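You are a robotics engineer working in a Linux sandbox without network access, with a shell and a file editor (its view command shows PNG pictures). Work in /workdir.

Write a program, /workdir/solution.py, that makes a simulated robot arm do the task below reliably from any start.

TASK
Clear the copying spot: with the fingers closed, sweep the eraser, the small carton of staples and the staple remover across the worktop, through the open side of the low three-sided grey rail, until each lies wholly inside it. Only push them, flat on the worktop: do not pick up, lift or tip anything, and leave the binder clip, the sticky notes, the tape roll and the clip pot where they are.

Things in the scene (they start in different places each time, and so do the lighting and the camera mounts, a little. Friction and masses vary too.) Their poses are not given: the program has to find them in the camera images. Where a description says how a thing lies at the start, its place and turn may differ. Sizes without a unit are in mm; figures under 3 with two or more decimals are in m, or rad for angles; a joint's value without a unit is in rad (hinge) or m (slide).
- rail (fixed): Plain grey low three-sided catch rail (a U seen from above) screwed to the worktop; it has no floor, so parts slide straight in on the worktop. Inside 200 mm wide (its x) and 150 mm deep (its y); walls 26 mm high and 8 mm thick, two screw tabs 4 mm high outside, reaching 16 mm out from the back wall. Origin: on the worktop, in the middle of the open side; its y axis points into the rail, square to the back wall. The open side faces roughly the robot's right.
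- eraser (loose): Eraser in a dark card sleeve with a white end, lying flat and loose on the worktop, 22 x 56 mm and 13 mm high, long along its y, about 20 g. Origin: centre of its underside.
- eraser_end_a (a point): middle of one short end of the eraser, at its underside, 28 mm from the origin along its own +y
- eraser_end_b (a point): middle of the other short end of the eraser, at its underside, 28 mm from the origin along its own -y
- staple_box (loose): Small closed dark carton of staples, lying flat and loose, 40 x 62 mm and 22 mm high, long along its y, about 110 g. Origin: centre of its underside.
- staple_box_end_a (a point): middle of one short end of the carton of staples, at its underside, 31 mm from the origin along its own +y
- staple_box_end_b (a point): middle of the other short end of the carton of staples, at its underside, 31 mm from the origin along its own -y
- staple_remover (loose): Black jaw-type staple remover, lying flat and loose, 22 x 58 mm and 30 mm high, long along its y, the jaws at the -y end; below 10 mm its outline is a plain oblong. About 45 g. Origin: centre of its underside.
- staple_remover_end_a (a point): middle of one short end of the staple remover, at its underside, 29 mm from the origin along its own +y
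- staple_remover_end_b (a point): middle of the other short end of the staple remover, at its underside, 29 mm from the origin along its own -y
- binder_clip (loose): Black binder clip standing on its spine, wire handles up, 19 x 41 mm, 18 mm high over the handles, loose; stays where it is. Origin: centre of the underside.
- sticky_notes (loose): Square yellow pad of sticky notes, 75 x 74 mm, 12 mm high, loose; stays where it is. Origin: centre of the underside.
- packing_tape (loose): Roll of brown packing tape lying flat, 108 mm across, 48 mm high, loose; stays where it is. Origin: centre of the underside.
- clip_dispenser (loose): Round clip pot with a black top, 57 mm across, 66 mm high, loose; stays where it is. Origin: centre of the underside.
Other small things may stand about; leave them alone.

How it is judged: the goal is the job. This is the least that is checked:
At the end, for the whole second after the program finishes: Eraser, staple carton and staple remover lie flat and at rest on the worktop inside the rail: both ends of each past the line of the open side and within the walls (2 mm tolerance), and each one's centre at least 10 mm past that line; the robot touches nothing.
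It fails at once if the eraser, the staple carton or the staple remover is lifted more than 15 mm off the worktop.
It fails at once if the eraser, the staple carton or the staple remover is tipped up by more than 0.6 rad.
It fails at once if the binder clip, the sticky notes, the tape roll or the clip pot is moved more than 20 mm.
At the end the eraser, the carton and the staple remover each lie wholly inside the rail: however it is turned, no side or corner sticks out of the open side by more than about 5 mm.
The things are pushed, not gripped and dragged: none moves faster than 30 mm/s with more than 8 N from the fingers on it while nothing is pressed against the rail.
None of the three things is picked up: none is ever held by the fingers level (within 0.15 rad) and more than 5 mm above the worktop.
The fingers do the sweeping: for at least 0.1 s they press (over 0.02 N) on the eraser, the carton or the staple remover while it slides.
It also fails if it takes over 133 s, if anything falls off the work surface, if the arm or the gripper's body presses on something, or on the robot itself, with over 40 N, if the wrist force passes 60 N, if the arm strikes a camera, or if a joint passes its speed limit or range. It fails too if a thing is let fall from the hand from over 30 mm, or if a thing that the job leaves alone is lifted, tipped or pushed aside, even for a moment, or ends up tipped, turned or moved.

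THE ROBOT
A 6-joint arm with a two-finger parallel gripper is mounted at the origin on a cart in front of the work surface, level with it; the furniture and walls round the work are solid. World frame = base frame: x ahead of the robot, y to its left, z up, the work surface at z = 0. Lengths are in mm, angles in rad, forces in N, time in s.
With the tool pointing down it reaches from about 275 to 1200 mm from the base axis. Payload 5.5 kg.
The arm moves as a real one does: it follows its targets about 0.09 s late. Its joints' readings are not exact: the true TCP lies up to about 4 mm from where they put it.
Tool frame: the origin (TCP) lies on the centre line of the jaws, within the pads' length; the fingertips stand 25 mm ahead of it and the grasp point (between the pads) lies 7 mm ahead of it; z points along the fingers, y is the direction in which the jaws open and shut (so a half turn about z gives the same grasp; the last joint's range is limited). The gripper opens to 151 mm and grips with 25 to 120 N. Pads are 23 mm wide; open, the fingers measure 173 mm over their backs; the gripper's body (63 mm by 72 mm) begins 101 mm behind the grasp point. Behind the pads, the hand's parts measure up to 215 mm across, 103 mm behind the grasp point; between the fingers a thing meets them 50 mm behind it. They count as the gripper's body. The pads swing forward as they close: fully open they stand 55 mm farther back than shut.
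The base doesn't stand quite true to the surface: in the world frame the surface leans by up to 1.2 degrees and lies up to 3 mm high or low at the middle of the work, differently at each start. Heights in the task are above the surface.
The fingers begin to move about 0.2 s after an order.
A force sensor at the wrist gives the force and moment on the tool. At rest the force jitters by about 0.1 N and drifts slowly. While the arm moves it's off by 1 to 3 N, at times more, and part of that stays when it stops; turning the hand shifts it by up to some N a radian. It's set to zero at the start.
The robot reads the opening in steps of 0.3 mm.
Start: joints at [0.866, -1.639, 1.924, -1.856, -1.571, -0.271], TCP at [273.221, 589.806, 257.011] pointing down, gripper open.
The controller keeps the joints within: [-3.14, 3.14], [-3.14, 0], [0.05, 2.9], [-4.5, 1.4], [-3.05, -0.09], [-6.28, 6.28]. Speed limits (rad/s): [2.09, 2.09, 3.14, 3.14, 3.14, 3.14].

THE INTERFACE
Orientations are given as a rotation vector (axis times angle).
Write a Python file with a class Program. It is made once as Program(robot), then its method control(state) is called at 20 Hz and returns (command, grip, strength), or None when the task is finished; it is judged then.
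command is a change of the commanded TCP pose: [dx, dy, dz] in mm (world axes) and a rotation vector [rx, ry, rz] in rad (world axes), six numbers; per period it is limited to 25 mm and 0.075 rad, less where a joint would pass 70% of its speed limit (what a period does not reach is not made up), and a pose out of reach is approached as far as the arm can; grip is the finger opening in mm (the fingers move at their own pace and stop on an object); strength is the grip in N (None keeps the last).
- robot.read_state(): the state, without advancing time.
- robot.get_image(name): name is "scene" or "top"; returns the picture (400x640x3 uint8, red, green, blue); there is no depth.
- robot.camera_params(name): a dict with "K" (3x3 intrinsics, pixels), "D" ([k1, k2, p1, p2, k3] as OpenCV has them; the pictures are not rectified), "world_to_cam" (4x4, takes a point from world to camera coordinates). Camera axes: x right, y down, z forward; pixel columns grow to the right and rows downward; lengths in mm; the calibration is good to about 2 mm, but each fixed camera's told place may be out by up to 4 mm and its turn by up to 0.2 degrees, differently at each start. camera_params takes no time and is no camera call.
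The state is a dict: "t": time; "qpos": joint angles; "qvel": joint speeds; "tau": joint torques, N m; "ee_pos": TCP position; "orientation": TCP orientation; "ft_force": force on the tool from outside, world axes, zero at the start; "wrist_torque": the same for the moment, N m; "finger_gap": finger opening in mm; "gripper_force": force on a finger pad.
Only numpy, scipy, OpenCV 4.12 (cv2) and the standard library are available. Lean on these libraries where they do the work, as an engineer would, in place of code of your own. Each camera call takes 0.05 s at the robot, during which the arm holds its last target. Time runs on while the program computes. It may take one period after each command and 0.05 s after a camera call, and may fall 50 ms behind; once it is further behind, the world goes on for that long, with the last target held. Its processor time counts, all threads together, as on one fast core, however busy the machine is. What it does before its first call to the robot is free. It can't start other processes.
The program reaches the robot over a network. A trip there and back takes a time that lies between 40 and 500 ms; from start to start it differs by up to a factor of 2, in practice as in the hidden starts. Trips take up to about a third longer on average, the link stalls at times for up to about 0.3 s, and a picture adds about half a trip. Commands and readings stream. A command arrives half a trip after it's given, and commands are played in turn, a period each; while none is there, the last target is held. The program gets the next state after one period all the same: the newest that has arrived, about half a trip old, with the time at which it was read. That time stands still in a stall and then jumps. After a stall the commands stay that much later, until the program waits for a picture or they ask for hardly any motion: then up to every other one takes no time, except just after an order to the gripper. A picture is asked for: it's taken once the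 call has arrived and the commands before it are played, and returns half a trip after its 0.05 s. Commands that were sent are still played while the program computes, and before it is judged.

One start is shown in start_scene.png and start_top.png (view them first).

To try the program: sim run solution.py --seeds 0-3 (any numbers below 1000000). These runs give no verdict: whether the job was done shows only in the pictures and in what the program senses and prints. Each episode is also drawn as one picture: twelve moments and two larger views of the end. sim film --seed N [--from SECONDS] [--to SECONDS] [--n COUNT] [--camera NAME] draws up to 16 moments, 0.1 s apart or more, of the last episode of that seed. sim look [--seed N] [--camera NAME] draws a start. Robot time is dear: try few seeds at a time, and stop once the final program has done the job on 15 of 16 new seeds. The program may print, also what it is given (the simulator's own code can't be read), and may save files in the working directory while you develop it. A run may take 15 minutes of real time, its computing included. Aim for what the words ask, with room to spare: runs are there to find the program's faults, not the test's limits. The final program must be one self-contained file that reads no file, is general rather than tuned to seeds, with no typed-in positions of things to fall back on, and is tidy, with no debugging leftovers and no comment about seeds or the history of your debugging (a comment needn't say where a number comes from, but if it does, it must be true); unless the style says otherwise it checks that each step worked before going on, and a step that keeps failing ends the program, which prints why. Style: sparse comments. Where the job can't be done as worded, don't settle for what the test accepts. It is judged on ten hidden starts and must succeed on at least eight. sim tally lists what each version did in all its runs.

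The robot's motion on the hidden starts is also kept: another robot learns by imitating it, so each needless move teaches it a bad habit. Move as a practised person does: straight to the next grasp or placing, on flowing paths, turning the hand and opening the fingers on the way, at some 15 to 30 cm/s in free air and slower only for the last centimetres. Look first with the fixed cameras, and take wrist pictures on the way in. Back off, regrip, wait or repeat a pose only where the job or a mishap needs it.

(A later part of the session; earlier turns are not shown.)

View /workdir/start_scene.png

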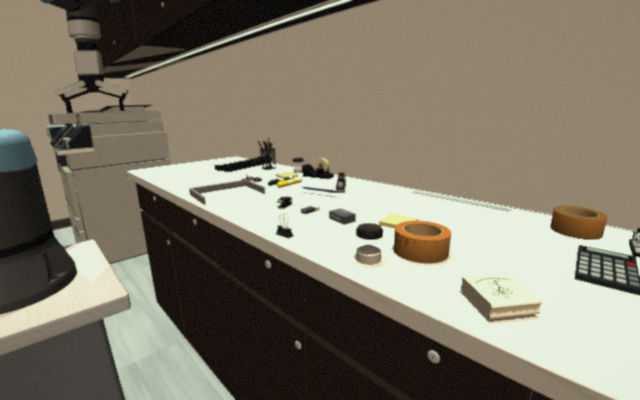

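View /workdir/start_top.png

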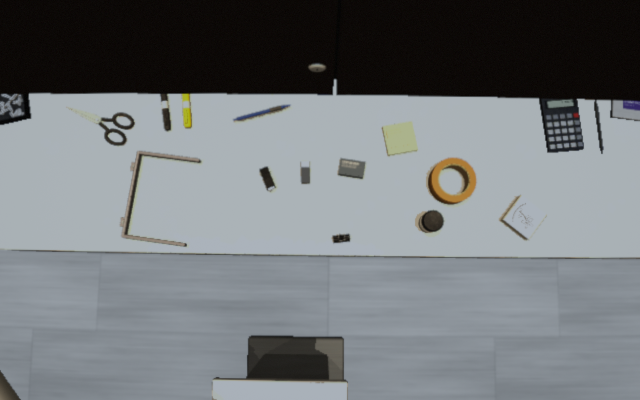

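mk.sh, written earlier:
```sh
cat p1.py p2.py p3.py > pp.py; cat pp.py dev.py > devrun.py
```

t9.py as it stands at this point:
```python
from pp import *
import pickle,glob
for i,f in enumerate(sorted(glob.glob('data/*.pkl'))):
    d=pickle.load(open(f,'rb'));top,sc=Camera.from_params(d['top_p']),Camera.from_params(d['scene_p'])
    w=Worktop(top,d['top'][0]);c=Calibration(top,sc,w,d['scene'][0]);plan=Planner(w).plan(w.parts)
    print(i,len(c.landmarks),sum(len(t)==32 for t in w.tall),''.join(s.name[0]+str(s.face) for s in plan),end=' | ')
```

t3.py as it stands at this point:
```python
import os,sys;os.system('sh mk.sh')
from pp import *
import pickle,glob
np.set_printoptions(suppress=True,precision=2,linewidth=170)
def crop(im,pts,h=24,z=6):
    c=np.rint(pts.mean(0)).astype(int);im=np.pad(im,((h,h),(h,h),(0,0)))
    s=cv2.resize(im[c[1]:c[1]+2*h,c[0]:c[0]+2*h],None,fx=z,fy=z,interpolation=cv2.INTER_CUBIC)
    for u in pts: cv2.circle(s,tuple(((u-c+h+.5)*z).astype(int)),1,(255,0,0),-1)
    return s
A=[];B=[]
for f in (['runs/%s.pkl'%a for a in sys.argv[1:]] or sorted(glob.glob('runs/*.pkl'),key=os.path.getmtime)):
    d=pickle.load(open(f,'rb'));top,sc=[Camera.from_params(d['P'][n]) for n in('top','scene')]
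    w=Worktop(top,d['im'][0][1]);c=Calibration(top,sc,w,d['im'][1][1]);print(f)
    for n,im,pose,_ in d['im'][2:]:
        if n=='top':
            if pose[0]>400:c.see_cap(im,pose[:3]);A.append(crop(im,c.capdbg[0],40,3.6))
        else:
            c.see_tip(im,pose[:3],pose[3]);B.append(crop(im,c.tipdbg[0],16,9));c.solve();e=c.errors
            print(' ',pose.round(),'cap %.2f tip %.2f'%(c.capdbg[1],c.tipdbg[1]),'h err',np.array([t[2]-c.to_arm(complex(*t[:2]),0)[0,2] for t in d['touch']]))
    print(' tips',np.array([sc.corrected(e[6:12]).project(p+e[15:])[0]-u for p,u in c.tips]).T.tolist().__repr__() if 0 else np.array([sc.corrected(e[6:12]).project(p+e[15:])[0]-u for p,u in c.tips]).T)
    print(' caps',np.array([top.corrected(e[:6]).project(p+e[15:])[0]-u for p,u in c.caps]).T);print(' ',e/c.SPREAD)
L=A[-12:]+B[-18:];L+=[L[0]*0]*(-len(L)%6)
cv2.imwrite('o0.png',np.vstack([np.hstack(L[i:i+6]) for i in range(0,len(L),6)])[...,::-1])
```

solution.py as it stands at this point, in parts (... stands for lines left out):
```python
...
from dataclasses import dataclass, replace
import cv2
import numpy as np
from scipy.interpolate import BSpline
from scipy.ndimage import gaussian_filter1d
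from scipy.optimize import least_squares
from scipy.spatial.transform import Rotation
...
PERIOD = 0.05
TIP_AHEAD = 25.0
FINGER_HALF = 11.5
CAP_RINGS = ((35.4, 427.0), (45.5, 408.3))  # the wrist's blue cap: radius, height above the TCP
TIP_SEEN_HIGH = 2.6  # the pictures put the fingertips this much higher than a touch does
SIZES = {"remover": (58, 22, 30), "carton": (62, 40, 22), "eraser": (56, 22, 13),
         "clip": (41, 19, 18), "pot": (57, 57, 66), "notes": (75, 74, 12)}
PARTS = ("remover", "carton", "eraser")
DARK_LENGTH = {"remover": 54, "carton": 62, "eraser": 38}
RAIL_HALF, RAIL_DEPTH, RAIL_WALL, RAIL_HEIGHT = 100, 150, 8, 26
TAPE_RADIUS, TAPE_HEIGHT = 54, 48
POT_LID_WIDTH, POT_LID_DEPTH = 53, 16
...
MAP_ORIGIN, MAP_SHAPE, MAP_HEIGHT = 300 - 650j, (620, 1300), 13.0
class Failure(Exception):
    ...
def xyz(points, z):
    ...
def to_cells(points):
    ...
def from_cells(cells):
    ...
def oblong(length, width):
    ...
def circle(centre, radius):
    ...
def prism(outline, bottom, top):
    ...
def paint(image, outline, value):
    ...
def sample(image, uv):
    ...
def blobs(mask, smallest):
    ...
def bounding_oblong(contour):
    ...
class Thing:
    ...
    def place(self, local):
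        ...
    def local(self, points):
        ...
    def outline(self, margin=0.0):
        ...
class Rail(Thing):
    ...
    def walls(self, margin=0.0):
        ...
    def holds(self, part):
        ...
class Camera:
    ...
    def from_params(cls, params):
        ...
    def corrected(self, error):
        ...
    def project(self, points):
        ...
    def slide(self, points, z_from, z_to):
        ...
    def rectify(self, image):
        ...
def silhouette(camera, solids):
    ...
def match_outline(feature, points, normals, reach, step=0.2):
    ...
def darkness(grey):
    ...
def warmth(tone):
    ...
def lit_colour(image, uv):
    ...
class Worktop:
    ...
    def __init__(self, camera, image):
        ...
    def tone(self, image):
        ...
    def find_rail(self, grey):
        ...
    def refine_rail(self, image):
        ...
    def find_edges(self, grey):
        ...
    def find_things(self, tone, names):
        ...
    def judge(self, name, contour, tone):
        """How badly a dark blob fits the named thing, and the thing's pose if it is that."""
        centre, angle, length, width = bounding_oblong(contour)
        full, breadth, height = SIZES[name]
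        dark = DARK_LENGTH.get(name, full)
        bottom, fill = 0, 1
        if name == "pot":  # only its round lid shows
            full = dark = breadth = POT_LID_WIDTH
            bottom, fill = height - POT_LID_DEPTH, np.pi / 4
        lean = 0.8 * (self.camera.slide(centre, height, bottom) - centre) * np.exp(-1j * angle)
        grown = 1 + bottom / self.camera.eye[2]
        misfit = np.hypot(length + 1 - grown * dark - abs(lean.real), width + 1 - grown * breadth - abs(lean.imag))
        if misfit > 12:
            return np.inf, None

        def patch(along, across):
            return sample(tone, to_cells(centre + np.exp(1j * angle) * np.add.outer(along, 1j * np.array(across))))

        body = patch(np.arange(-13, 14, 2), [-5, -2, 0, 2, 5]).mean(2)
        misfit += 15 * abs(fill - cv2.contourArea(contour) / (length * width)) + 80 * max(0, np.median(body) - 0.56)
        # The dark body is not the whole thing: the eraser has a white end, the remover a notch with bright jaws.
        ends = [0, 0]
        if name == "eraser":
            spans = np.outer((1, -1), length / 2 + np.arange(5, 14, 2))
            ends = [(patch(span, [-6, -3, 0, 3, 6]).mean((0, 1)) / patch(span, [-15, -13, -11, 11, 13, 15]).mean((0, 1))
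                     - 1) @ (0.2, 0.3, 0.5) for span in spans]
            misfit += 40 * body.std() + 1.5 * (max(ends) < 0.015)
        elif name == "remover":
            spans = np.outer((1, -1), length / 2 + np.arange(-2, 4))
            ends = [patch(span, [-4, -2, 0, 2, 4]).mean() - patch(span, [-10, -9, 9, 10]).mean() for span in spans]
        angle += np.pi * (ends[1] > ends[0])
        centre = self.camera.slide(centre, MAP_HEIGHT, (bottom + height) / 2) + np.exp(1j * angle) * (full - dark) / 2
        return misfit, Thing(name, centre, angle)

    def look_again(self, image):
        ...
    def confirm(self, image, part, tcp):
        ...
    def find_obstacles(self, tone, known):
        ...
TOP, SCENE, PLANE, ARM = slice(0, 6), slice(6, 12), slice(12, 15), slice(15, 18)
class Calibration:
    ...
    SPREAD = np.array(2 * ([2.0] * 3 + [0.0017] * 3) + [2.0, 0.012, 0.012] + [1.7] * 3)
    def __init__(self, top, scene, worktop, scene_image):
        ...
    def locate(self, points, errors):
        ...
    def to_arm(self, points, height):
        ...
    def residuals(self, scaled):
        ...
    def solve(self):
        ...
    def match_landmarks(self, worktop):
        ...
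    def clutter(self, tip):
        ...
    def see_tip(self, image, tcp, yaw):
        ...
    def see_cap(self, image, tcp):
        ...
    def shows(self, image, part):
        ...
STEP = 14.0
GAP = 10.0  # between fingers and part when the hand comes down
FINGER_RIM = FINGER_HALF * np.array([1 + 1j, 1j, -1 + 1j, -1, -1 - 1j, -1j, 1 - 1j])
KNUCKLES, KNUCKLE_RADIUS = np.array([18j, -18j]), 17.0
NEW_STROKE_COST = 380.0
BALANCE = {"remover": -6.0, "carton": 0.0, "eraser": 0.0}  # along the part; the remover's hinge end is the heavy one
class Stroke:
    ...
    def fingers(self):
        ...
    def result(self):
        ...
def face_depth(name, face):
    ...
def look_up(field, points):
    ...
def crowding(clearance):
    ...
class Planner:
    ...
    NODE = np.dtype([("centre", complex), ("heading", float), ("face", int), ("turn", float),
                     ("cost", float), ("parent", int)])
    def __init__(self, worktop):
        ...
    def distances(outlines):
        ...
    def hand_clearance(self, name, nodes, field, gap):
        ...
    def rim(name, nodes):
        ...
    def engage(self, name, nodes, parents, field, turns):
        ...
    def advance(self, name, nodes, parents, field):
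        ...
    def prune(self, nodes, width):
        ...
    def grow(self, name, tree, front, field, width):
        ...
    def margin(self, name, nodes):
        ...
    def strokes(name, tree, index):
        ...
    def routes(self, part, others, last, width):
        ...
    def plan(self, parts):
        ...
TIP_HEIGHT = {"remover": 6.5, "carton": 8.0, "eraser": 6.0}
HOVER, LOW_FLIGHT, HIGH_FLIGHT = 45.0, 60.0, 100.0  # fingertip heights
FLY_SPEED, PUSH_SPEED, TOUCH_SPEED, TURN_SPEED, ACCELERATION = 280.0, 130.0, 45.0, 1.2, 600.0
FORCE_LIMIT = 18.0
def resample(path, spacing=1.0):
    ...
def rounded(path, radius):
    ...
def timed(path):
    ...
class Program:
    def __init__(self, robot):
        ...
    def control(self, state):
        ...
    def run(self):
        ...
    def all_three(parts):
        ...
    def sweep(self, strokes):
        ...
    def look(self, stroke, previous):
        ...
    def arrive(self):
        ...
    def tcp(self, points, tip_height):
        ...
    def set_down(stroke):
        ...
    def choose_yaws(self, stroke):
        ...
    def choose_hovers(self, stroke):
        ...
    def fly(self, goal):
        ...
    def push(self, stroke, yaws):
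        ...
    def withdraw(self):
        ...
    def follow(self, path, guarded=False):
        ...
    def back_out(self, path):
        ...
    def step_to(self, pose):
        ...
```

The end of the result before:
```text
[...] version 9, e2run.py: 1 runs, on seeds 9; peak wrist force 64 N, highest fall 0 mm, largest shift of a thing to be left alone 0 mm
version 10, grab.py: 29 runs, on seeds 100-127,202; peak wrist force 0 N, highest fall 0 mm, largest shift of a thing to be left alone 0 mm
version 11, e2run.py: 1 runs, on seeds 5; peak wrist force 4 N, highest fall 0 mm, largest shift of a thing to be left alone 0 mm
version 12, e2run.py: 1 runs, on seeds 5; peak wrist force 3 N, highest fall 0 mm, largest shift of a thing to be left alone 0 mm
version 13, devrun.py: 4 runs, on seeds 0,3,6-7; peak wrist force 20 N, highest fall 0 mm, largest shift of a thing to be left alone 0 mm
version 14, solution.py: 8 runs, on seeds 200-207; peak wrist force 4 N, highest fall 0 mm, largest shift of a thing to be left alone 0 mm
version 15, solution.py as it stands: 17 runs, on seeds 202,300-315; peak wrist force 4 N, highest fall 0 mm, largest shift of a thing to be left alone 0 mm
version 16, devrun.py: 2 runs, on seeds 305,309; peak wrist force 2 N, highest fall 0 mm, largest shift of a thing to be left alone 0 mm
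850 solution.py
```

```bash
cd /workdir; python3 - <<'E'
from pp import *
import pickle
d=pickle.load(open('runs/120041.pkl','rb'));top=Camera.from_params(d['P']['top']);T=[x for x in d['im'] if x[0]=='top']
w=Worktop(top,T[0][1]);seen=w.look_again(T[-1][1])['eraser'];exp=Thing('eraser',*T[-1][3]['eraser'])
print('planned margin',w.rail.local(exp.outline()).real.min(),'angles',exp.angle%6.283,seen.angle%6.283)
v=cv2.resize(top.rectify(T[-1][1]).astype(np.uint8),None,fx=3,fy=3)
for p,c in((exp,(0,200,0)),(seen,(255,0,0))):cv2.polylines(v,[np.rint(to_cells(p.outline())*3+1).astype(np.int32)],True,c,1)
c=(to_cells(w.rail.place(70))*3).astype(int);cv2.imwrite('o0.png',v[c[1]-390:c[1]+390,c[0]-390:c[0]+390][::-1,::-1,::-1])
E
```

View /workdir/o0.png

```text
planned margin 19.355578481810003 angles 4.013915775016846 0.868538935683767
```

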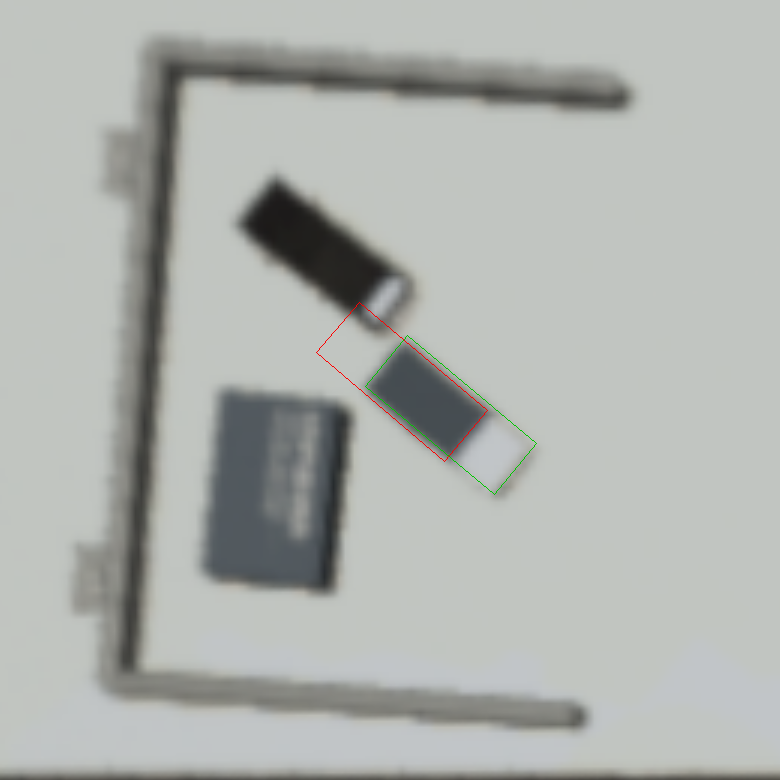

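```bash
cd /workdir; cp solution.py old.py; python3 - <<'E'
s=open('solution.py').read()
a=s.index('''            spans = np.outer((1, -1), length / 2 + np.arange(5, 14, 2))''');b=s.index("            misfit += 40 * body.std()")
s=s[:a]+'''            spans = np.outer((1, -1), length / 2 + np.arange(5, 14, 2))
            ends = [paleness(span) for span in spans]
'''+s[b:]
s=s.replace('''        body = patch(np.arange(-13''','''        def paleness(along):
            """Against the brighter flank, as a shadow or a neighbour may darken the other."""
            middle = patch(along, [-6, -3, 0, 3, 6]).mean((0, 1))
            flanks = [patch(along, side * np.array([11, 13, 15])).mean((0, 1)) for side in (1, -1)]
            return min((middle / flank - 1) @ (0.2, 0.3, 0.5) for flank in flanks)

        body = patch(np.arange(-13''')
open('solution.py','w').write(s)
open('pp.py','w').write(s.replace("        angle += np.pi * (ends[1] > ends[0])\n","        angle += np.pi * (ends[1] > ends[0]); LOG.append((misfit,name,sorted(ends)))\n")+"\nLOG=[]\n")
E
cat > t11.py <<'E'
import pp,old,pickle,glob,numpy as np
def gap():
    m=min((x for x in pp.LOG if x[1]=='eraser'),key=lambda x:x[0]);pp.LOG.clear();return m[2][1]-m[2][0],m[0]
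G=[];bad=0
for f in sorted(glob.glob('data/*.pkl')):
    d=pickle.load(open(f,'rb'));top=pp.Camera.from_params(d['top_p'])
    a=pp.Worktop(top,d['top'][0]);b=old.Worktop(top,d['top'][0]);G.append(gap())
    bad+=abs(a.parts['eraser'].centre-b.parts['eraser'].centre)>3
print('starts',len(G),'changed',bad,np.sort(np.array(G)[:,0])[:8].round(3),'misfit',np.array(G)[:,1].max())
for f in sorted(glob.glob('runs/*.pkl')):
    d=pickle.load(open(f,'rb'));top=pp.Camera.from_params(d['P']['top']);T=[x for x in d['im'] if x[0]=='top']
    w=pp.Worktop(top,T[0][1]);g0=gap();e=w.look_again(T[-1][1])['eraser'];print(f,'%.3f %.3f err %.1f'%(g0[0],gap()[0],abs(e.centre-T[-1][3]['eraser'][0])))
E
python3 t11.py
```

```text
starts 41 changed 0 [0.011 0.018 0.022 0.029 0.03  0.032 0.038 0.038] misfit 6.031441350954508
runs/104887.pkl 0.070 0.041 err 1.2
runs/114795.pkl 0.018 0.022 err 2.2
runs/120041.pkl 0.030 0.106 err 2.7
runs/74157.pkl 0.011 0.012 err 16.8
runs/82001.pkl 0.070 0.026 err 1.3
runs/82352.pkl 0.039 0.024 err 1.6
runs/82912.pkl 0.128 0.119 err 1.4
runs/83518.pkl 0.059 0.023 err 1.9
runs/87686.pkl 0.049 0.057 err 3.3
runs/90074.pkl 0.064 0.033 err 1.3
```

```bash
cd /workdir; cat > t12.py <<'E'
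import old,pickle,glob,numpy as np,cv2
from old import *
np.set_printoptions(suppress=True,precision=3,linewidth=200)
S=[]
def add(w,im,truth,tag):
    e=w.look_again(im)['eraser'];c=e.place(-9);a=e.angle+np.pi*(np.cos(e.angle-truth)<0);t=w.tone(im)
    S.append((tag,sample(t,to_cells(c+np.exp(1j*a)*np.add.outer(np.arange(-50,51),1j*np.arange(-22,23))))))
for f in sorted(glob.glob('data/*.pkl')):
    d=pickle.load(open(f,'rb'));w=Worktop(Camera.from_params(d['top_p']),d['top'][0]);add(w,d['top'][0],w.parts['eraser'].angle,f)
for f in sorted(glob.glob('runs/*.pkl')):
    d=pickle.load(open(f,'rb'));T=[x for x in d['im'] if x[0]=='top'];w=Worktop(Camera.from_params(d['P']['top']),T[0][1])
    tr=T[-1][3]['eraser'][1];add(w,T[-1][1],tr,f)
def feats(t,s):
    al=50+s*(19+np.arange(5,14,2));P=lambda ys:t[al][:,22+np.array(ys)].mean((0,1))
    m=P([-6,-3,0,3,6]);r=[m/P(k*np.array([11,13,15]))-1 for k in(1,-1)];W=np.array([.2,.3,.5]);c=sorted(x@W for x in r)
    chroma=min(np.ptp(x) for x in r)
    return np.array([np.mean(c),c[0],np.clip(c[0],-.02,1)+np.clip(c[1],0,.04),np.clip(c[0],-.02,1)+chroma*(c[0]>-.03),np.clip(c[0],-.02,1)+np.clip(c[1],0,.03)+chroma*(c[0]>-.03)])
D=np.array([feats(t,1)-feats(t,-1) for _,t in S]);print(np.sort(D,0)[:6])
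o=[cv2.resize(np.uint8(np.clip(S[i][1]*190,0,255)).transpose(1,0,2),None,fx=4,fy=4) for i in np.argsort(D[:,1])[:6]]
for i in np.argsort(D[:,1])[:6]:print(S[i][0],feats(S[i][1],1),feats(S[i][1],-1))
cv2.imwrite('o0.png',np.vstack([np.hstack(o[:3]),np.hstack(o[3:])])[...,::-1])
E
python3 t12.py
```

View /workdir/o0.png

```text
[[-0.056  0.007  0.046  0.021  0.05 ]
 [ 0.043  0.015  0.055  0.034  0.064]
 [ 0.064  0.015  0.055  0.037  0.064]
 [ 0.068  0.017  0.056  0.038  0.067]
 [ 0.071  0.026  0.056  0.04   0.07 ]
 [ 0.074  0.026  0.066  0.041  0.07 ]]
data/g2.pkl [0.175 0.006 0.046 0.022 0.052] [-0.    -0.001 -0.     0.001  0.002]
runs/74157.pkl [0.319 0.014 0.054 0.04  0.07 ] [-0.    -0.001 -0.001 -0.    -0.   ]
data/g6.pkl [0.074 0.015 0.055 0.037 0.067] [-0.    -0.001 -0.001 -0.    -0.   ]
runs/114795.pkl [0.081 0.017 0.057 0.042 0.072] [ 0.    -0.     0.001  0.     0.001]
runs/82352.pkl [0.15  0.025 0.065 0.066 0.096] [-0.001 -0.001 -0.001 -0.001 -0.001]
data/gx113019.pkl [0.194 0.025 0.065 0.033 0.063] [-0.001 -0.001 -0.001 -0.    -0.   ]
```

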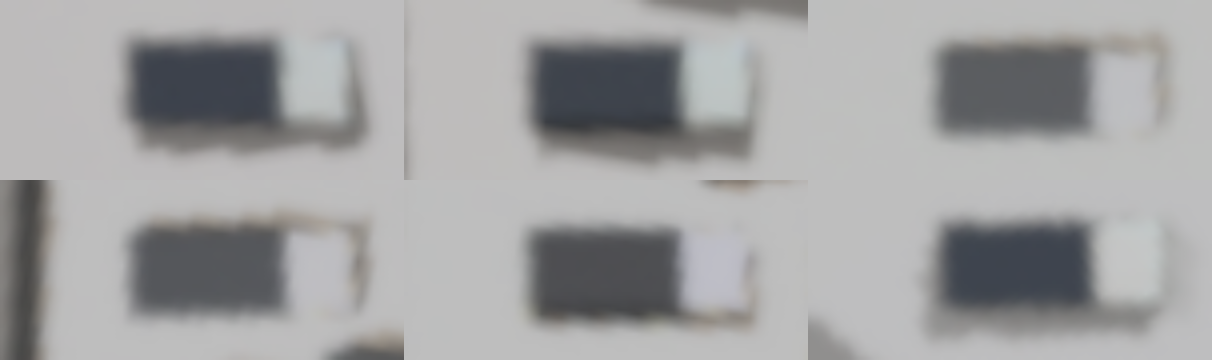

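```bash
cd /workdir; python3 - <<'E'
s=open('solution.py').read()
a=s.index('''        def paleness(''');b=s.index("        body = patch(np.arange(-13")
s=s[:a]+'''        def paleness(along):
            """Brightness and tint against the flanks, of which a shadow or a neighbour may darken one."""
            middle = patch(along, [-6, -3, 0, 3, 6]).mean((0, 1))
            ratios = [middle / patch(along, side * np.array([11, 13, 15])).mean((0, 1)) - 1 for side in (1, -1)]
            less, more = sorted(ratio @ (0.2, 0.3, 0.5) for ratio in ratios)
            tint = min(np.ptp(ratio) for ratio in ratios) if less > -0.03 else 0
            return max(less, -0.02) + np.clip(more, 0, 0.03) + tint

'''+s[b:]
s=s.replace("(max(ends) < 0.015)","(max(ends) < 0.035)")
open('solution.py','w').write(s)
open('pp.py','w').write(s.replace("        angle += np.pi * (ends[1] > ends[0])\n","        angle += np.pi * (ends[1] > ends[0]); LOG.append((misfit,name,sorted(ends)))\n")+"\nLOG=[]\n")
E
python3 t11.py
```

```text
starts 41 changed 0 [0.053 0.058 0.064 0.07  0.072 0.082 0.091 0.097] misfit 4.531441350954508
runs/104887.pkl 0.200 0.132 err 1.2
runs/114795.pkl 0.070 0.076 err 2.2
runs/120041.pkl 0.099 0.104 err 2.7
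runs/74157.pkl 0.053 0.032 err 1.3
runs/82001.pkl 0.104 0.056 err 1.3
runs/82352.pkl 0.115 0.088 err 1.6
runs/82912.pkl 0.167 0.158 err 1.4
runs/83518.pkl 0.186 0.098 err 1.9
runs/87686.pkl 0.116 0.122 err 3.3
runs/90074.pkl 0.171 0.111 err 1.3
```

```bash
cd /workdir; sim run solution.py --seeds 400-415 | grep -v -e drawn -e printed; for s in $(seq 400 415); do sim film --seed $s --from 0 --to 60 --n 2 --camera top >/dev/null; done; python3 - <<'E'
import cv2,glob,numpy as np
O=[]
for s in range(400,416):
    a=cv2.imread(sorted(glob.glob(f'pics/part_*_{s}.png'))[-1]);A,B=a[:,:600],a[:,600:]
    O.append(np.hstack([A[120:330,40:510],B[120:330,40:510]]));cv2.putText(O[-1],str(s),(2,200),0,.6,(255,0,0),2)
cv2.imwrite('o0.png',np.vstack([np.hstack(O[i:i+2]) for i in range(0,16,2)]))
E
sim tally | tail -1; awk 'length>120' solution.py
```

View /workdir/o0.png

```text
seed 400: ran (31.68 s, 1.46 s of it while the program computed)
  peaks (forces smoothed over 0.04 s; joint_speed as a share of its limit): {'wrist_N': 2.72, 'joint_speed': 0.44}
    done: all three parts lie inside the rail
seed 401: ran (24.73 s, 1.15 s of it while the program computed)
  peaks (forces smoothed over 0.04 s; joint_speed as a share of its limit): {'wrist_N': 1.93, 'joint_speed': 0.39}
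    done: all three parts lie inside the rail
seed 402: ran (27.52 s, 1.02 s of it while the program computed)
  peaks (forces smoothed over 0.04 s; joint_speed as a share of its limit): {'wrist_N': 1.94, 'joint_speed': 0.48}
    done: all three parts lie inside the rail
seed 403: ran (25.17 s, 0.85 s of it while the program computed)
  peaks (forces smoothed over 0.04 s; joint_speed as a share of its limit): {'wrist_N': 4.27, 'joint_speed': 0.45}
    done: all three parts lie inside the rail
seed 404: ran (27.72 s, 0.91 s of it while the program computed)
  peaks (forces smoothed over 0.04 s; joint_speed as a share of its limit): {'wrist_N': 1.82, 'joint_speed': 0.41}
    done: all three parts lie inside the rail
seed 405: ran (25.16 s, 0.82 s of it while the program computed)
  peaks (forces smoothed over 0.04 s; joint_speed as a share of its limit): {'wrist_N': 3.29, 'joint_speed': 0.35}
    done: all three parts lie inside the rail
seed 406: ran (26.28 s, 0.94 s of it while the program computed)
  peaks (forces smoothed over 0.04 s; joint_speed as a share of its limit): {'wrist_N': 3.98, 'joint_speed': 0.41}
    done: all three parts lie inside the rail
seed 407: ran (24.96 s, 0.96 s of it while the program computed)
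  peaks (forces smoothed over 0.04 s; joint_speed as a share of its limit): {'wrist_N': 4.33, 'joint_speed': 0.35}
    done: all three parts lie inside the rail
seed 408: ran (23.8 s, 0.7 s of it while the program computed)
  peaks (forces smoothed over 0.04 s; joint_speed as a share of its limit): {'wrist_N': 1.84, 'joint_speed': 0.35}
    done: all three parts lie inside the rail
seed 409: ran (31.1 s, 0.86 s of it while the program computed)
  peaks (forces smoothed over 0.04 s; joint_speed as a share of its limit): {'wrist_N': 2.23, 'joint_speed': 0.44}
    done: all three parts lie inside the rail
seed 410: ran (25.27 s, 0.82 s of it while the program computed)
  peaks (forces smoothed over 0.04 s; joint_speed as a share of its limit): {'wrist_N': 1.79, 'joint_speed': 0.53}
    done: all three parts lie inside the rail
seed 411: ran (27.45 s, 0.97 s of it while the program computed)
  peaks (forces smoothed over 0.04 s; joint_speed as a share of its limit): {'wrist_N': 1.85, 'joint_speed': 0.26}
    done: all three parts lie inside the rail
seed 412: ran (27.37 s, 0.79 s of it while the program computed)
  peaks (forces smoothed over 0.04 s; joint_speed as a share of its limit): {'wrist_N': 2.9, 'joint_speed': 0.32}
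    done: all three parts lie inside the rail
seed 413: ran (23.71 s, 0.88 s of it while the program computed)
  peaks (forces smoothed over 0.04 s; joint_speed as a share of its limit): {'wrist_N': 2.0, 'joint_speed': 0.43}
    done: all three parts lie inside the rail
seed 414: ran (26.68 s, 0.65 s of it while the program computed)
  peaks (forces smoothed over 0.04 s; joint_speed as a share of its limit): {'wrist_N': 2.62, 'joint_speed': 0.51}
    stopped: cannot find the carton
seed 415: ran (34.08 s, 1.07 s of it while the program computed)
  peaks (forces smoothed over 0.04 s; joint_speed as a share of its limit): {'wrist_N': 4.34, 'joint_speed': 0.41}
    done: all three parts lie inside the rail
16 run
version 17, solution.py as it stands: 16 runs, on seeds 400-415; peak wrist force 4 N, highest fall 0 mm, largest shift of a thing to be left alone 0 mm
```

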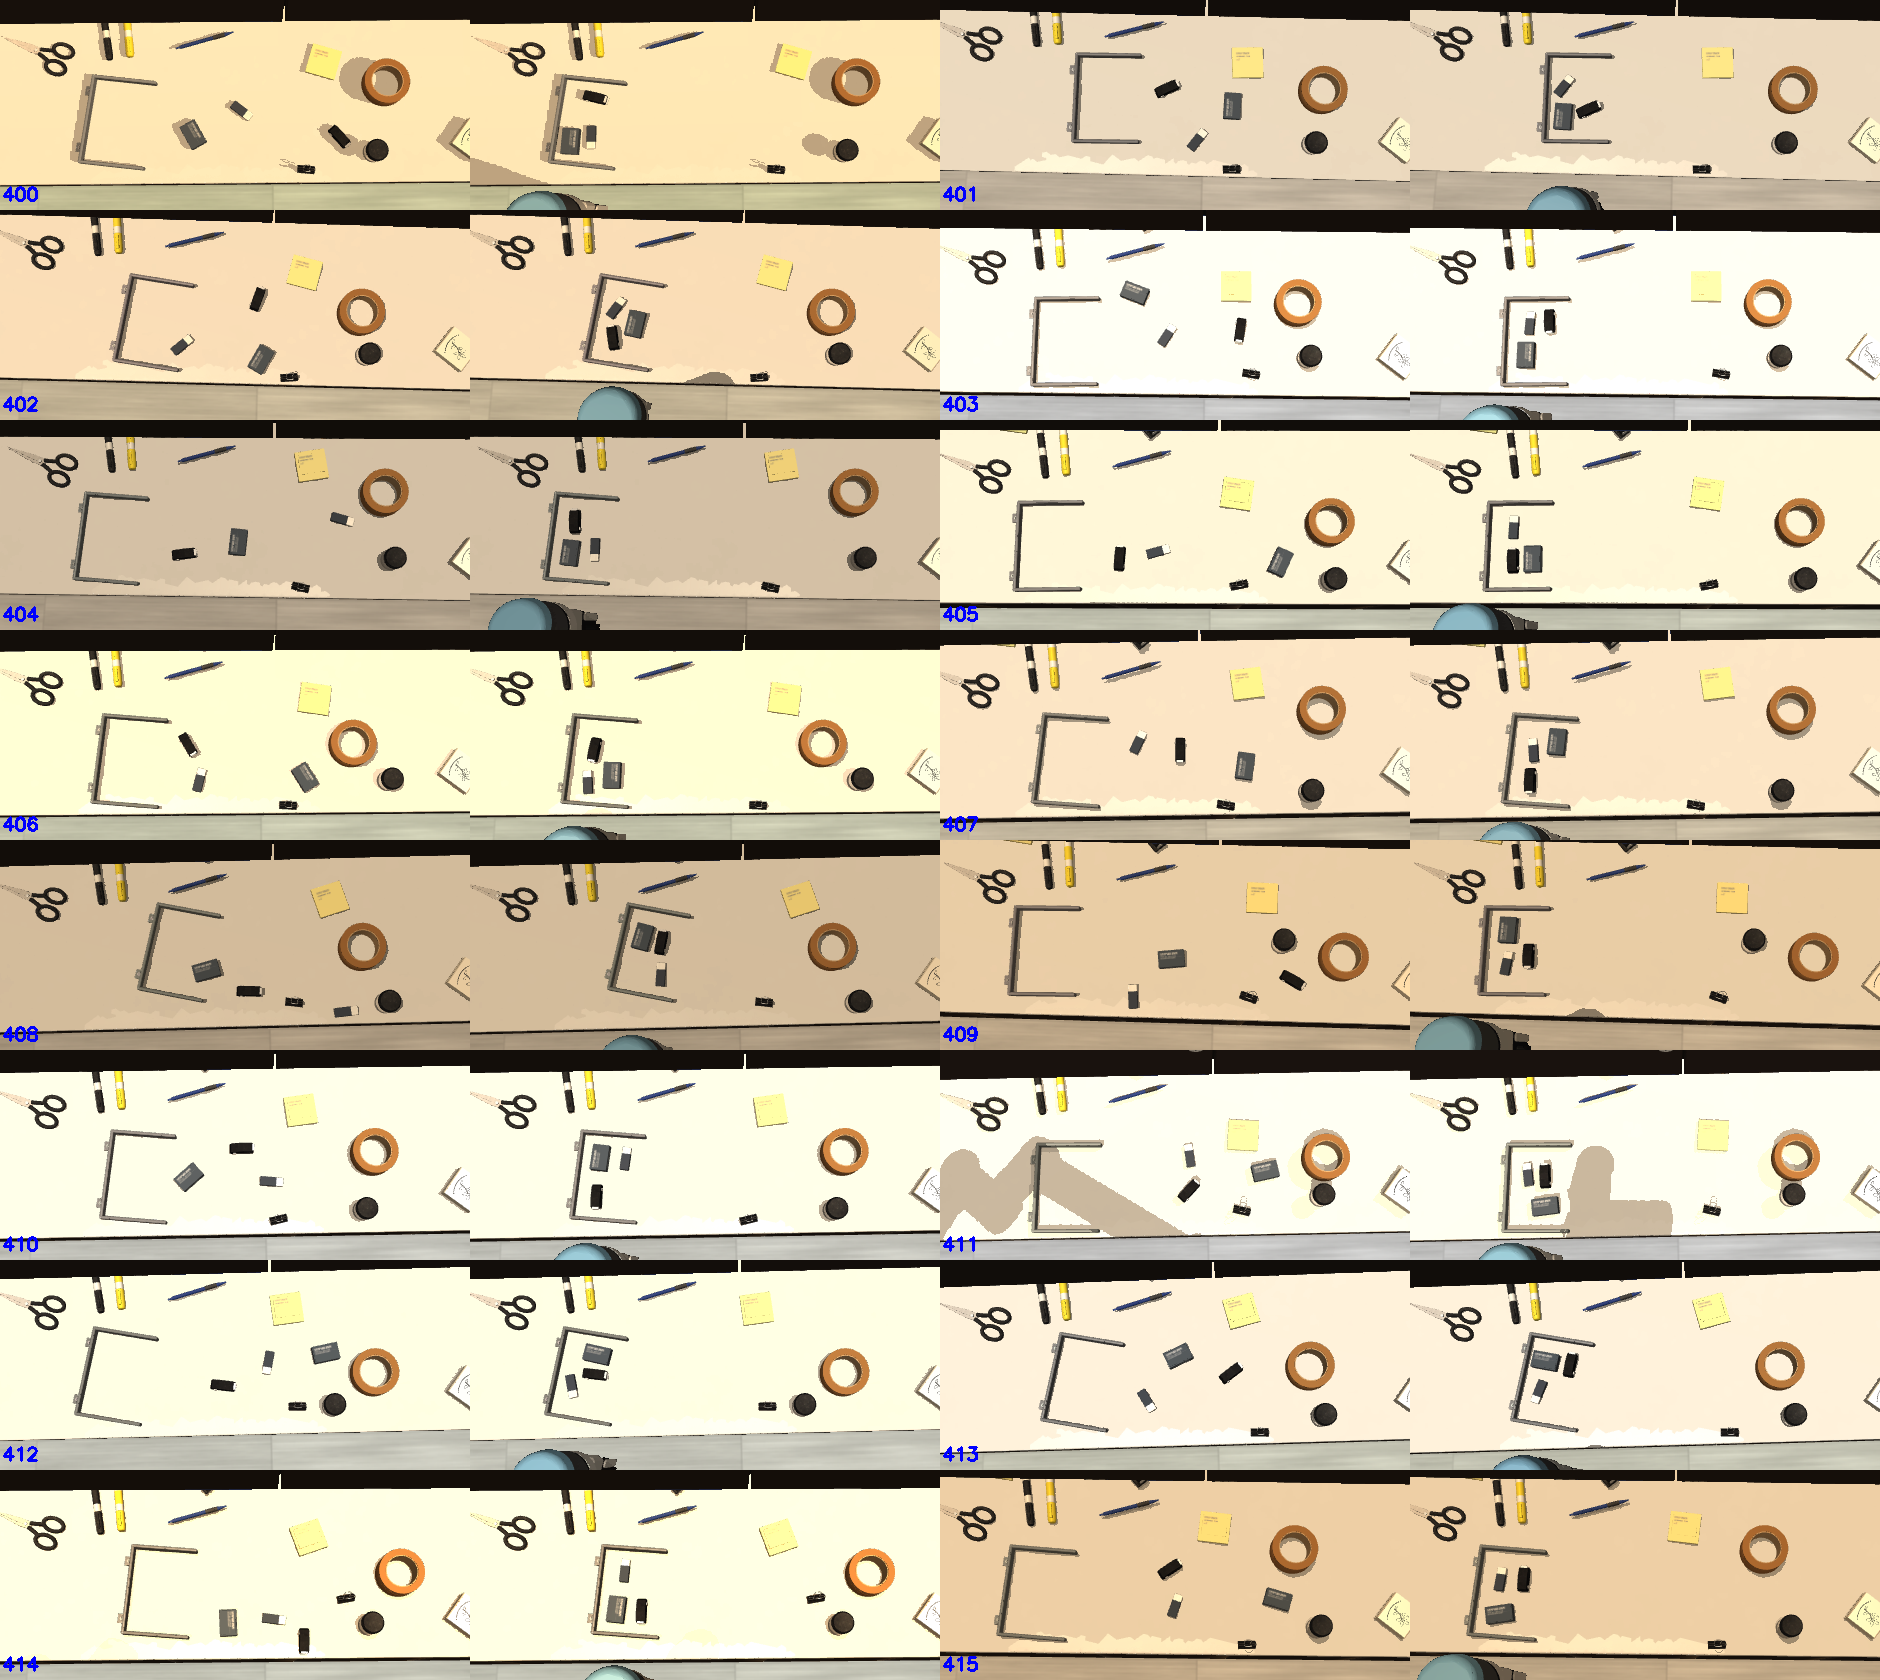

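```bash
cd /workdir; sh mk.sh; sim run devrun.py --seeds 414 | grep -v drawn; python3 - <<'E'
from pp import *
import pickle,glob,os
d=pickle.load(open(max(glob.glob('runs/*.pkl'),key=os.path.getmtime),'rb'));top=Camera.from_params(d['P']['top']);T=[x for x in d['im'] if x[0]=='top']
w=Worktop(top,T[0][1])
for im,c in((T[0][1],w.parts['carton'].centre),(T[-1][1],T[-1][3]['carton'][0])):
    t=w.tone(im);g=np.where(w.on_top,t.mean(2),1);print('tone',np.median(sample(t,to_cells(circle(c,8))[None]).mean(2)))
    for l in np.arange(.25,.8,.05):
        for k in blobs(g<l,400):
            b=bounding_oblong(k)
            if abs(b[0]-c)<25:print(round(l,2),np.round(b[2:]),round(w.judge('carton',k,t)[0],1))
cv2.imwrite('o0.png',cv2.resize(T[-1][1][100:280,80:420,::-1],None,fx=3,fy=3))
E
```

View /workdir/o0.png

```text
seed 414: ran (26.54 s, 0.58 s of it while the program computed)
  peaks (forces smoothed over 0.04 s; joint_speed as a share of its limit): {'wrist_N': 3.27, 'joint_speed': 0.51}
  printed:
    id 86921
    t=6.4 push carton 1 len 210 tips 1 caps 1 at [535.6 -57.6  74.    1.6] corr [ 0.2 -0.2  2.3]
    t=12.3 push eraser 1 len 364 tips 2 caps 2 at [ 507.8 -122.2   72.7    3. ] corr [-0.2 -0.3  2.7]
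    t=19.4 push remover 3 len 336 tips 2 caps 3 at [ 491.  -227.6   73.4    4.7] corr [-0.2 -0.1  3.4]
        remover err along 1.4 across -0.6 deg -0.0 margin 34
        eraser err along 1.6 across -0.0 deg 0.3 margin 86
    stopped: cannot find the carton
1 run
tone 0.64566493
0.6 [60. 37.] 15.9
0.65 [62. 39.] 12.2
0.7 [63. 40.] 6.4
0.75 [64. 41.] 8.5
tone 0.6698823
0.55 [60. 40.] 19.5
0.6 [62. 41.] 11.4
0.65 [62. 42.] 9.9
0.7 [63. 43.] 9.9
0.75 [64. 44.] 10.7
```

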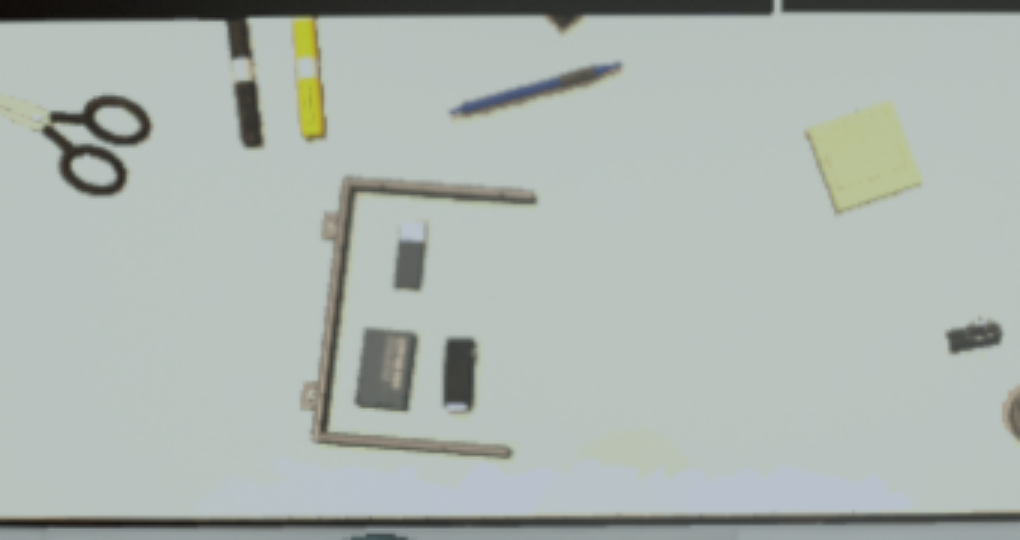

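```bash
cd /workdir; cp solution.py old.py; python3 - <<'E'
s=open('solution.py').read()
a="        misfit += 15 * abs(fill - cv2.contourArea(contour) / (length * width)) + 80 * max(0, np.median(body) - 0.56)\n"
assert a in s
s=s.replace(a,"""        misfit += 15 * abs(fill - cv2.contourArea(contour) / (length * width))
        misfit += np.clip(80 * (np.percentile(body, 15) - 0.56), 0, 4.5)  # light all over, like a shadow
""")
open('solution.py','w').write(s)
E
sh mk.sh; python3 - <<'E'
import pp,old,pickle,glob,numpy as np
mx=0;n=0
for f in sorted(glob.glob('data/*.pkl')+glob.glob('runs/*.pkl')):
    d=pickle.load(open(f,'rb'))
    P,T=(d['top_p'],d['top'][:1]) if 'top' in d else (d['P']['top'],[x[1] for x in d['im'] if x[0]=='top'])
    top=pp.Camera.from_params(P);a,b=pp.Worktop(top,T[0]),old.Worktop(top,T[0]);n+=1
    assert abs(a.low[0].mean()-b.low[0].mean())<2,f
    for x,y in((a.parts,b.parts),(a.look_again(T[-1]),b.look_again(T[-1]))):
        assert len(x)==3,f
        if len(y)<3:print('now found in',f)
        mx=max([mx]+[abs(x[k].centre-y[k].centre) for k in y])
print(n,'largest change',mx)
E
sim run solution.py --seeds 500-515 | grep -v -e drawn -e printed -e peaks; for s in $(seq 500 515); do sim film --seed $s --from 0 --to 90 --n 2 --camera top >/dev/null; done; python3 - <<'E'
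import cv2,glob,numpy as np
O=[]
for s in range(500,516):
    a=cv2.imread(sorted(glob.glob(f'pics/part_*_{s}.png'))[-1]);A,B=a[:,:600],a[:,600:]
    O.append(np.hstack([A[120:330,40:510],B[120:330,40:510]]));cv2.putText(O[-1],str(s),(2,200),0,.6,(255,0,0),2)
cv2.imwrite('o0.png',np.vstack([np.hstack(O[i:i+2]) for i in range(0,16,2)]))
E
sim tally | tail -1
```

View /workdir/o0.png

```text
now found in runs/86921.pkl
52 largest change 0.28559337640122945
seed 500: ran (25.37 s, 1.04 s of it while the program computed)
    done: all three parts lie inside the rail
seed 501: ran (25.33 s, 0.86 s of it while the program computed)
    done: all three parts lie inside the rail
seed 502: ran (24.93 s, 1.0 s of it while the program computed)
    done: all three parts lie inside the rail
seed 503: ran (28.31 s, 0.97 s of it while the program computed)
    done: all three parts lie inside the rail
seed 504: ran (27.86 s, 0.88 s of it while the program computed)
    done: all three parts lie inside the rail
seed 505: ran (26.48 s, 1.24 s of it while the program computed)
    done: all three parts lie inside the rail
seed 506: ran (22.33 s, 1.5 s of it while the program computed)
    done: all three parts lie inside the rail
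seed 507: ran (24.03 s, 1.79 s of it while the program computed)
    done: all three parts lie inside the rail
seed 508: ran (28.44 s, 0.91 s of it while the program computed)
    done: all three parts lie inside the rail
seed 509: ran (26.12 s, 1.07 s of it while the program computed)
    done: all three parts lie inside the rail
seed 510: ran (25.69 s, 0.76 s of it while the program computed)
    done: all three parts lie inside the rail
seed 511: ran (3.8 s, 1.63 s of it while the program computed)
    stopped: there is no clear way to push remover, carton, eraser into the rail
seed 512: ran (29.76 s, 1.38 s of it while the program computed)
    done: all three parts lie inside the rail
seed 513: ran (26.62 s, 0.88 s of it while the program computed)
    done: all three parts lie inside the rail
seed 514: ran (27.39 s, 0.82 s of it while the program computed)
    done: all three parts lie inside the rail
seed 515: ran (25.45 s, 1.1 s of it while the program computed)
    done: all three parts lie inside the rail
16 run
version 19, solution.py as it stands: 16 runs, on seeds 500-515; peak wrist force 4 N, highest fall 0 mm, largest shift of a thing to be left alone 0 mm
```

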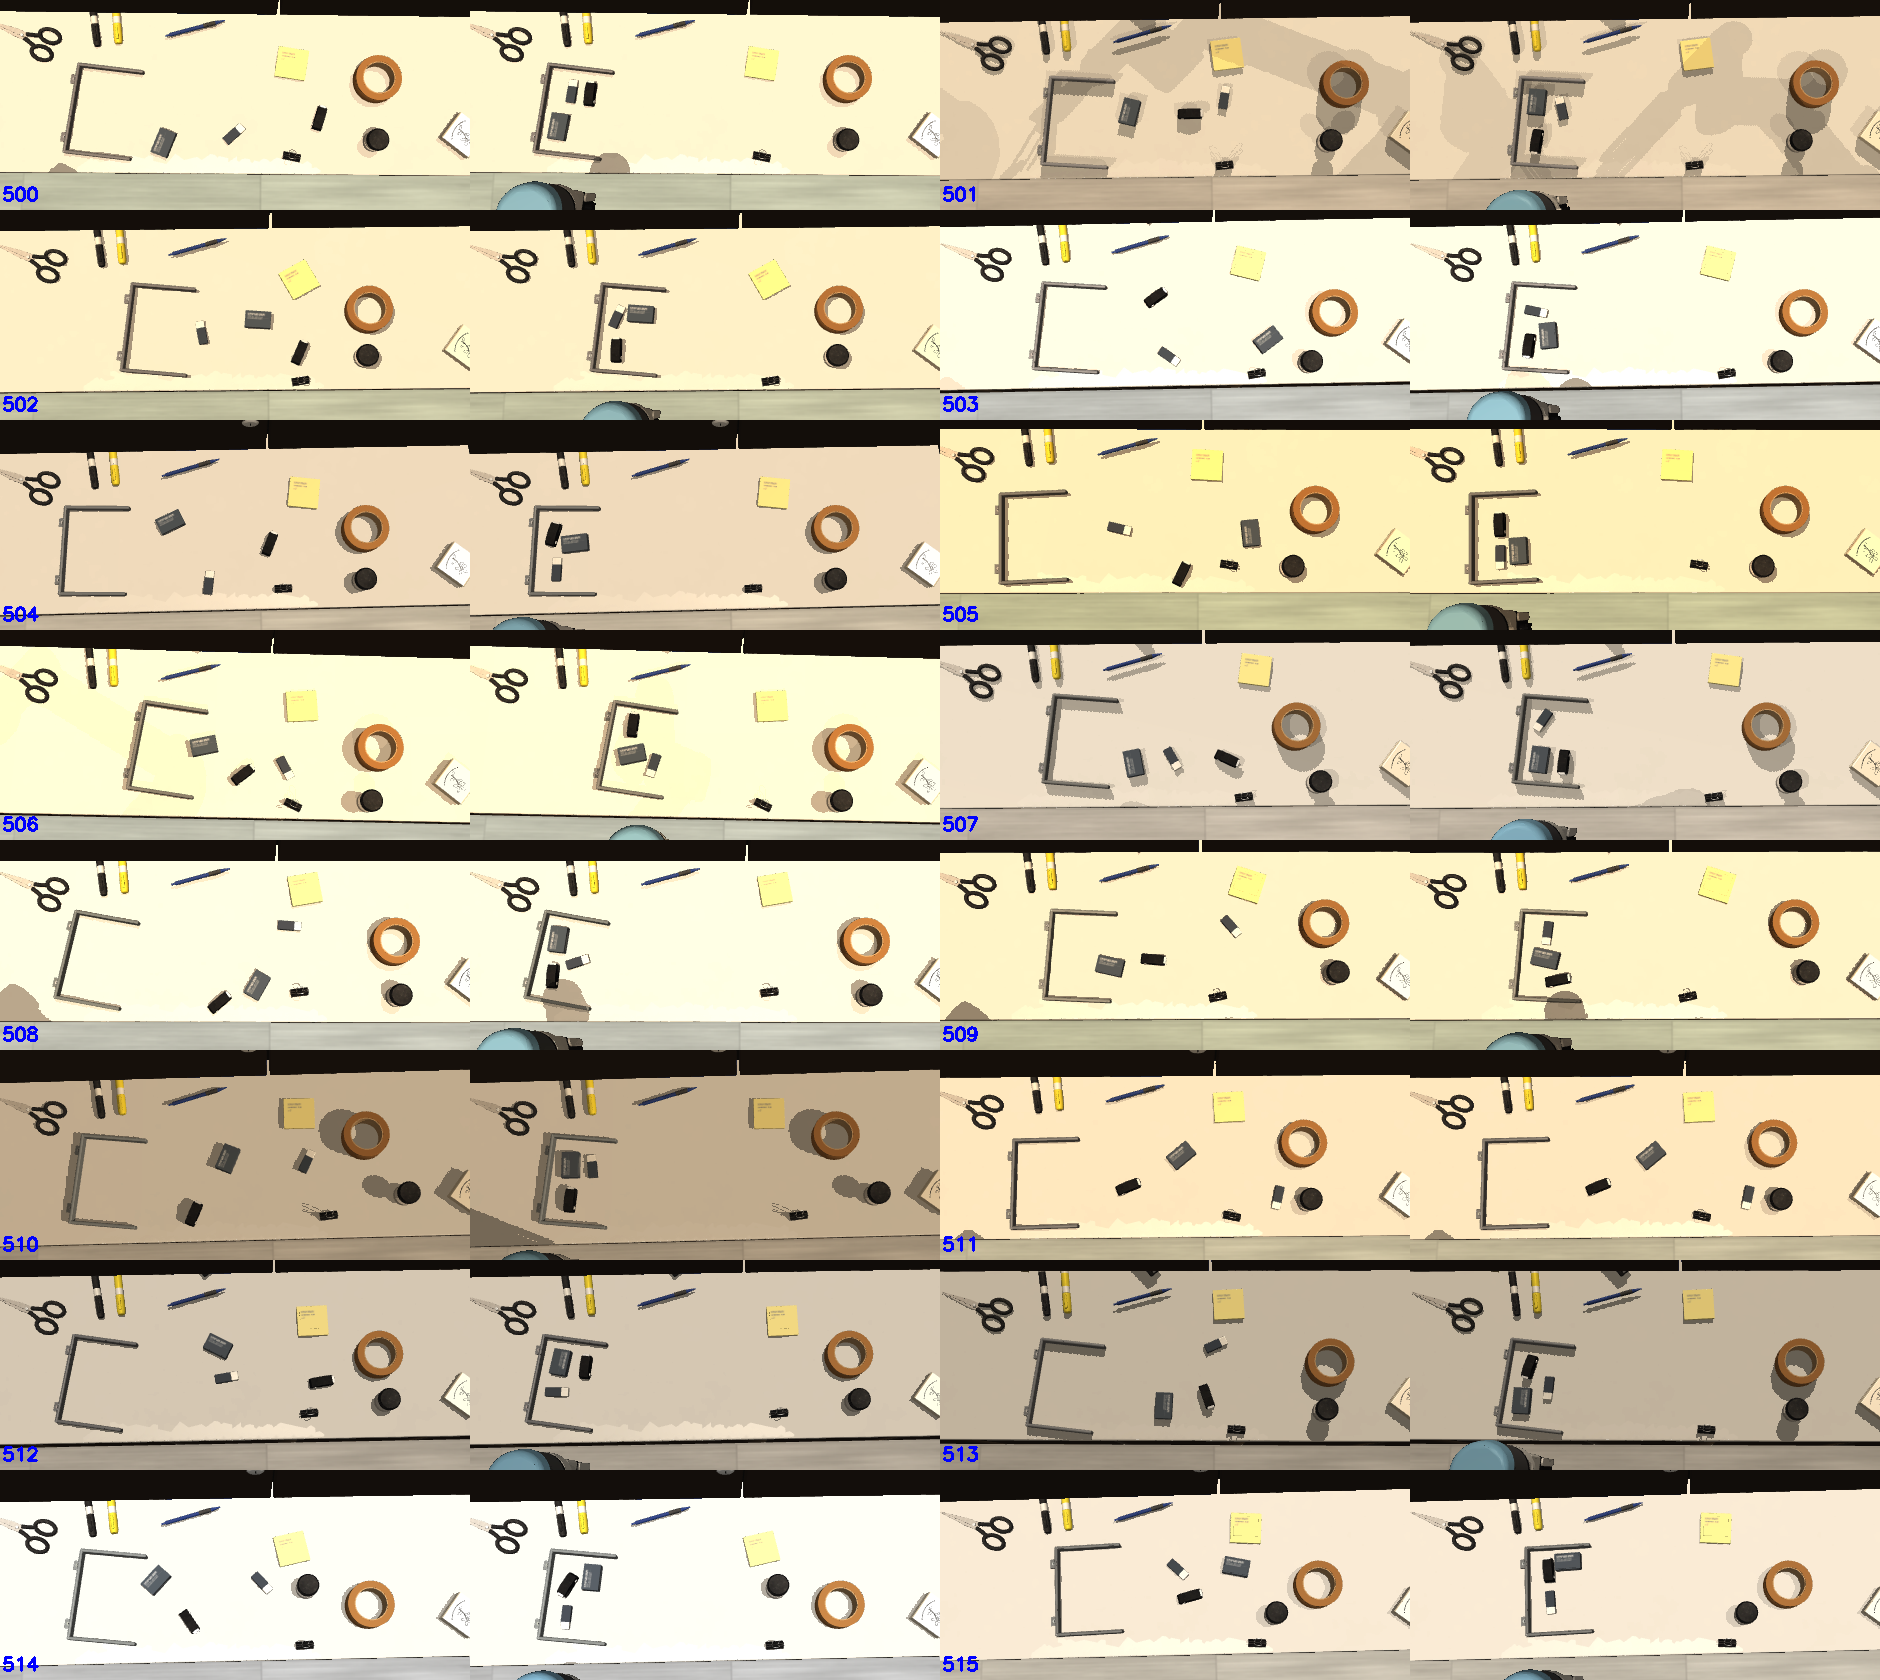

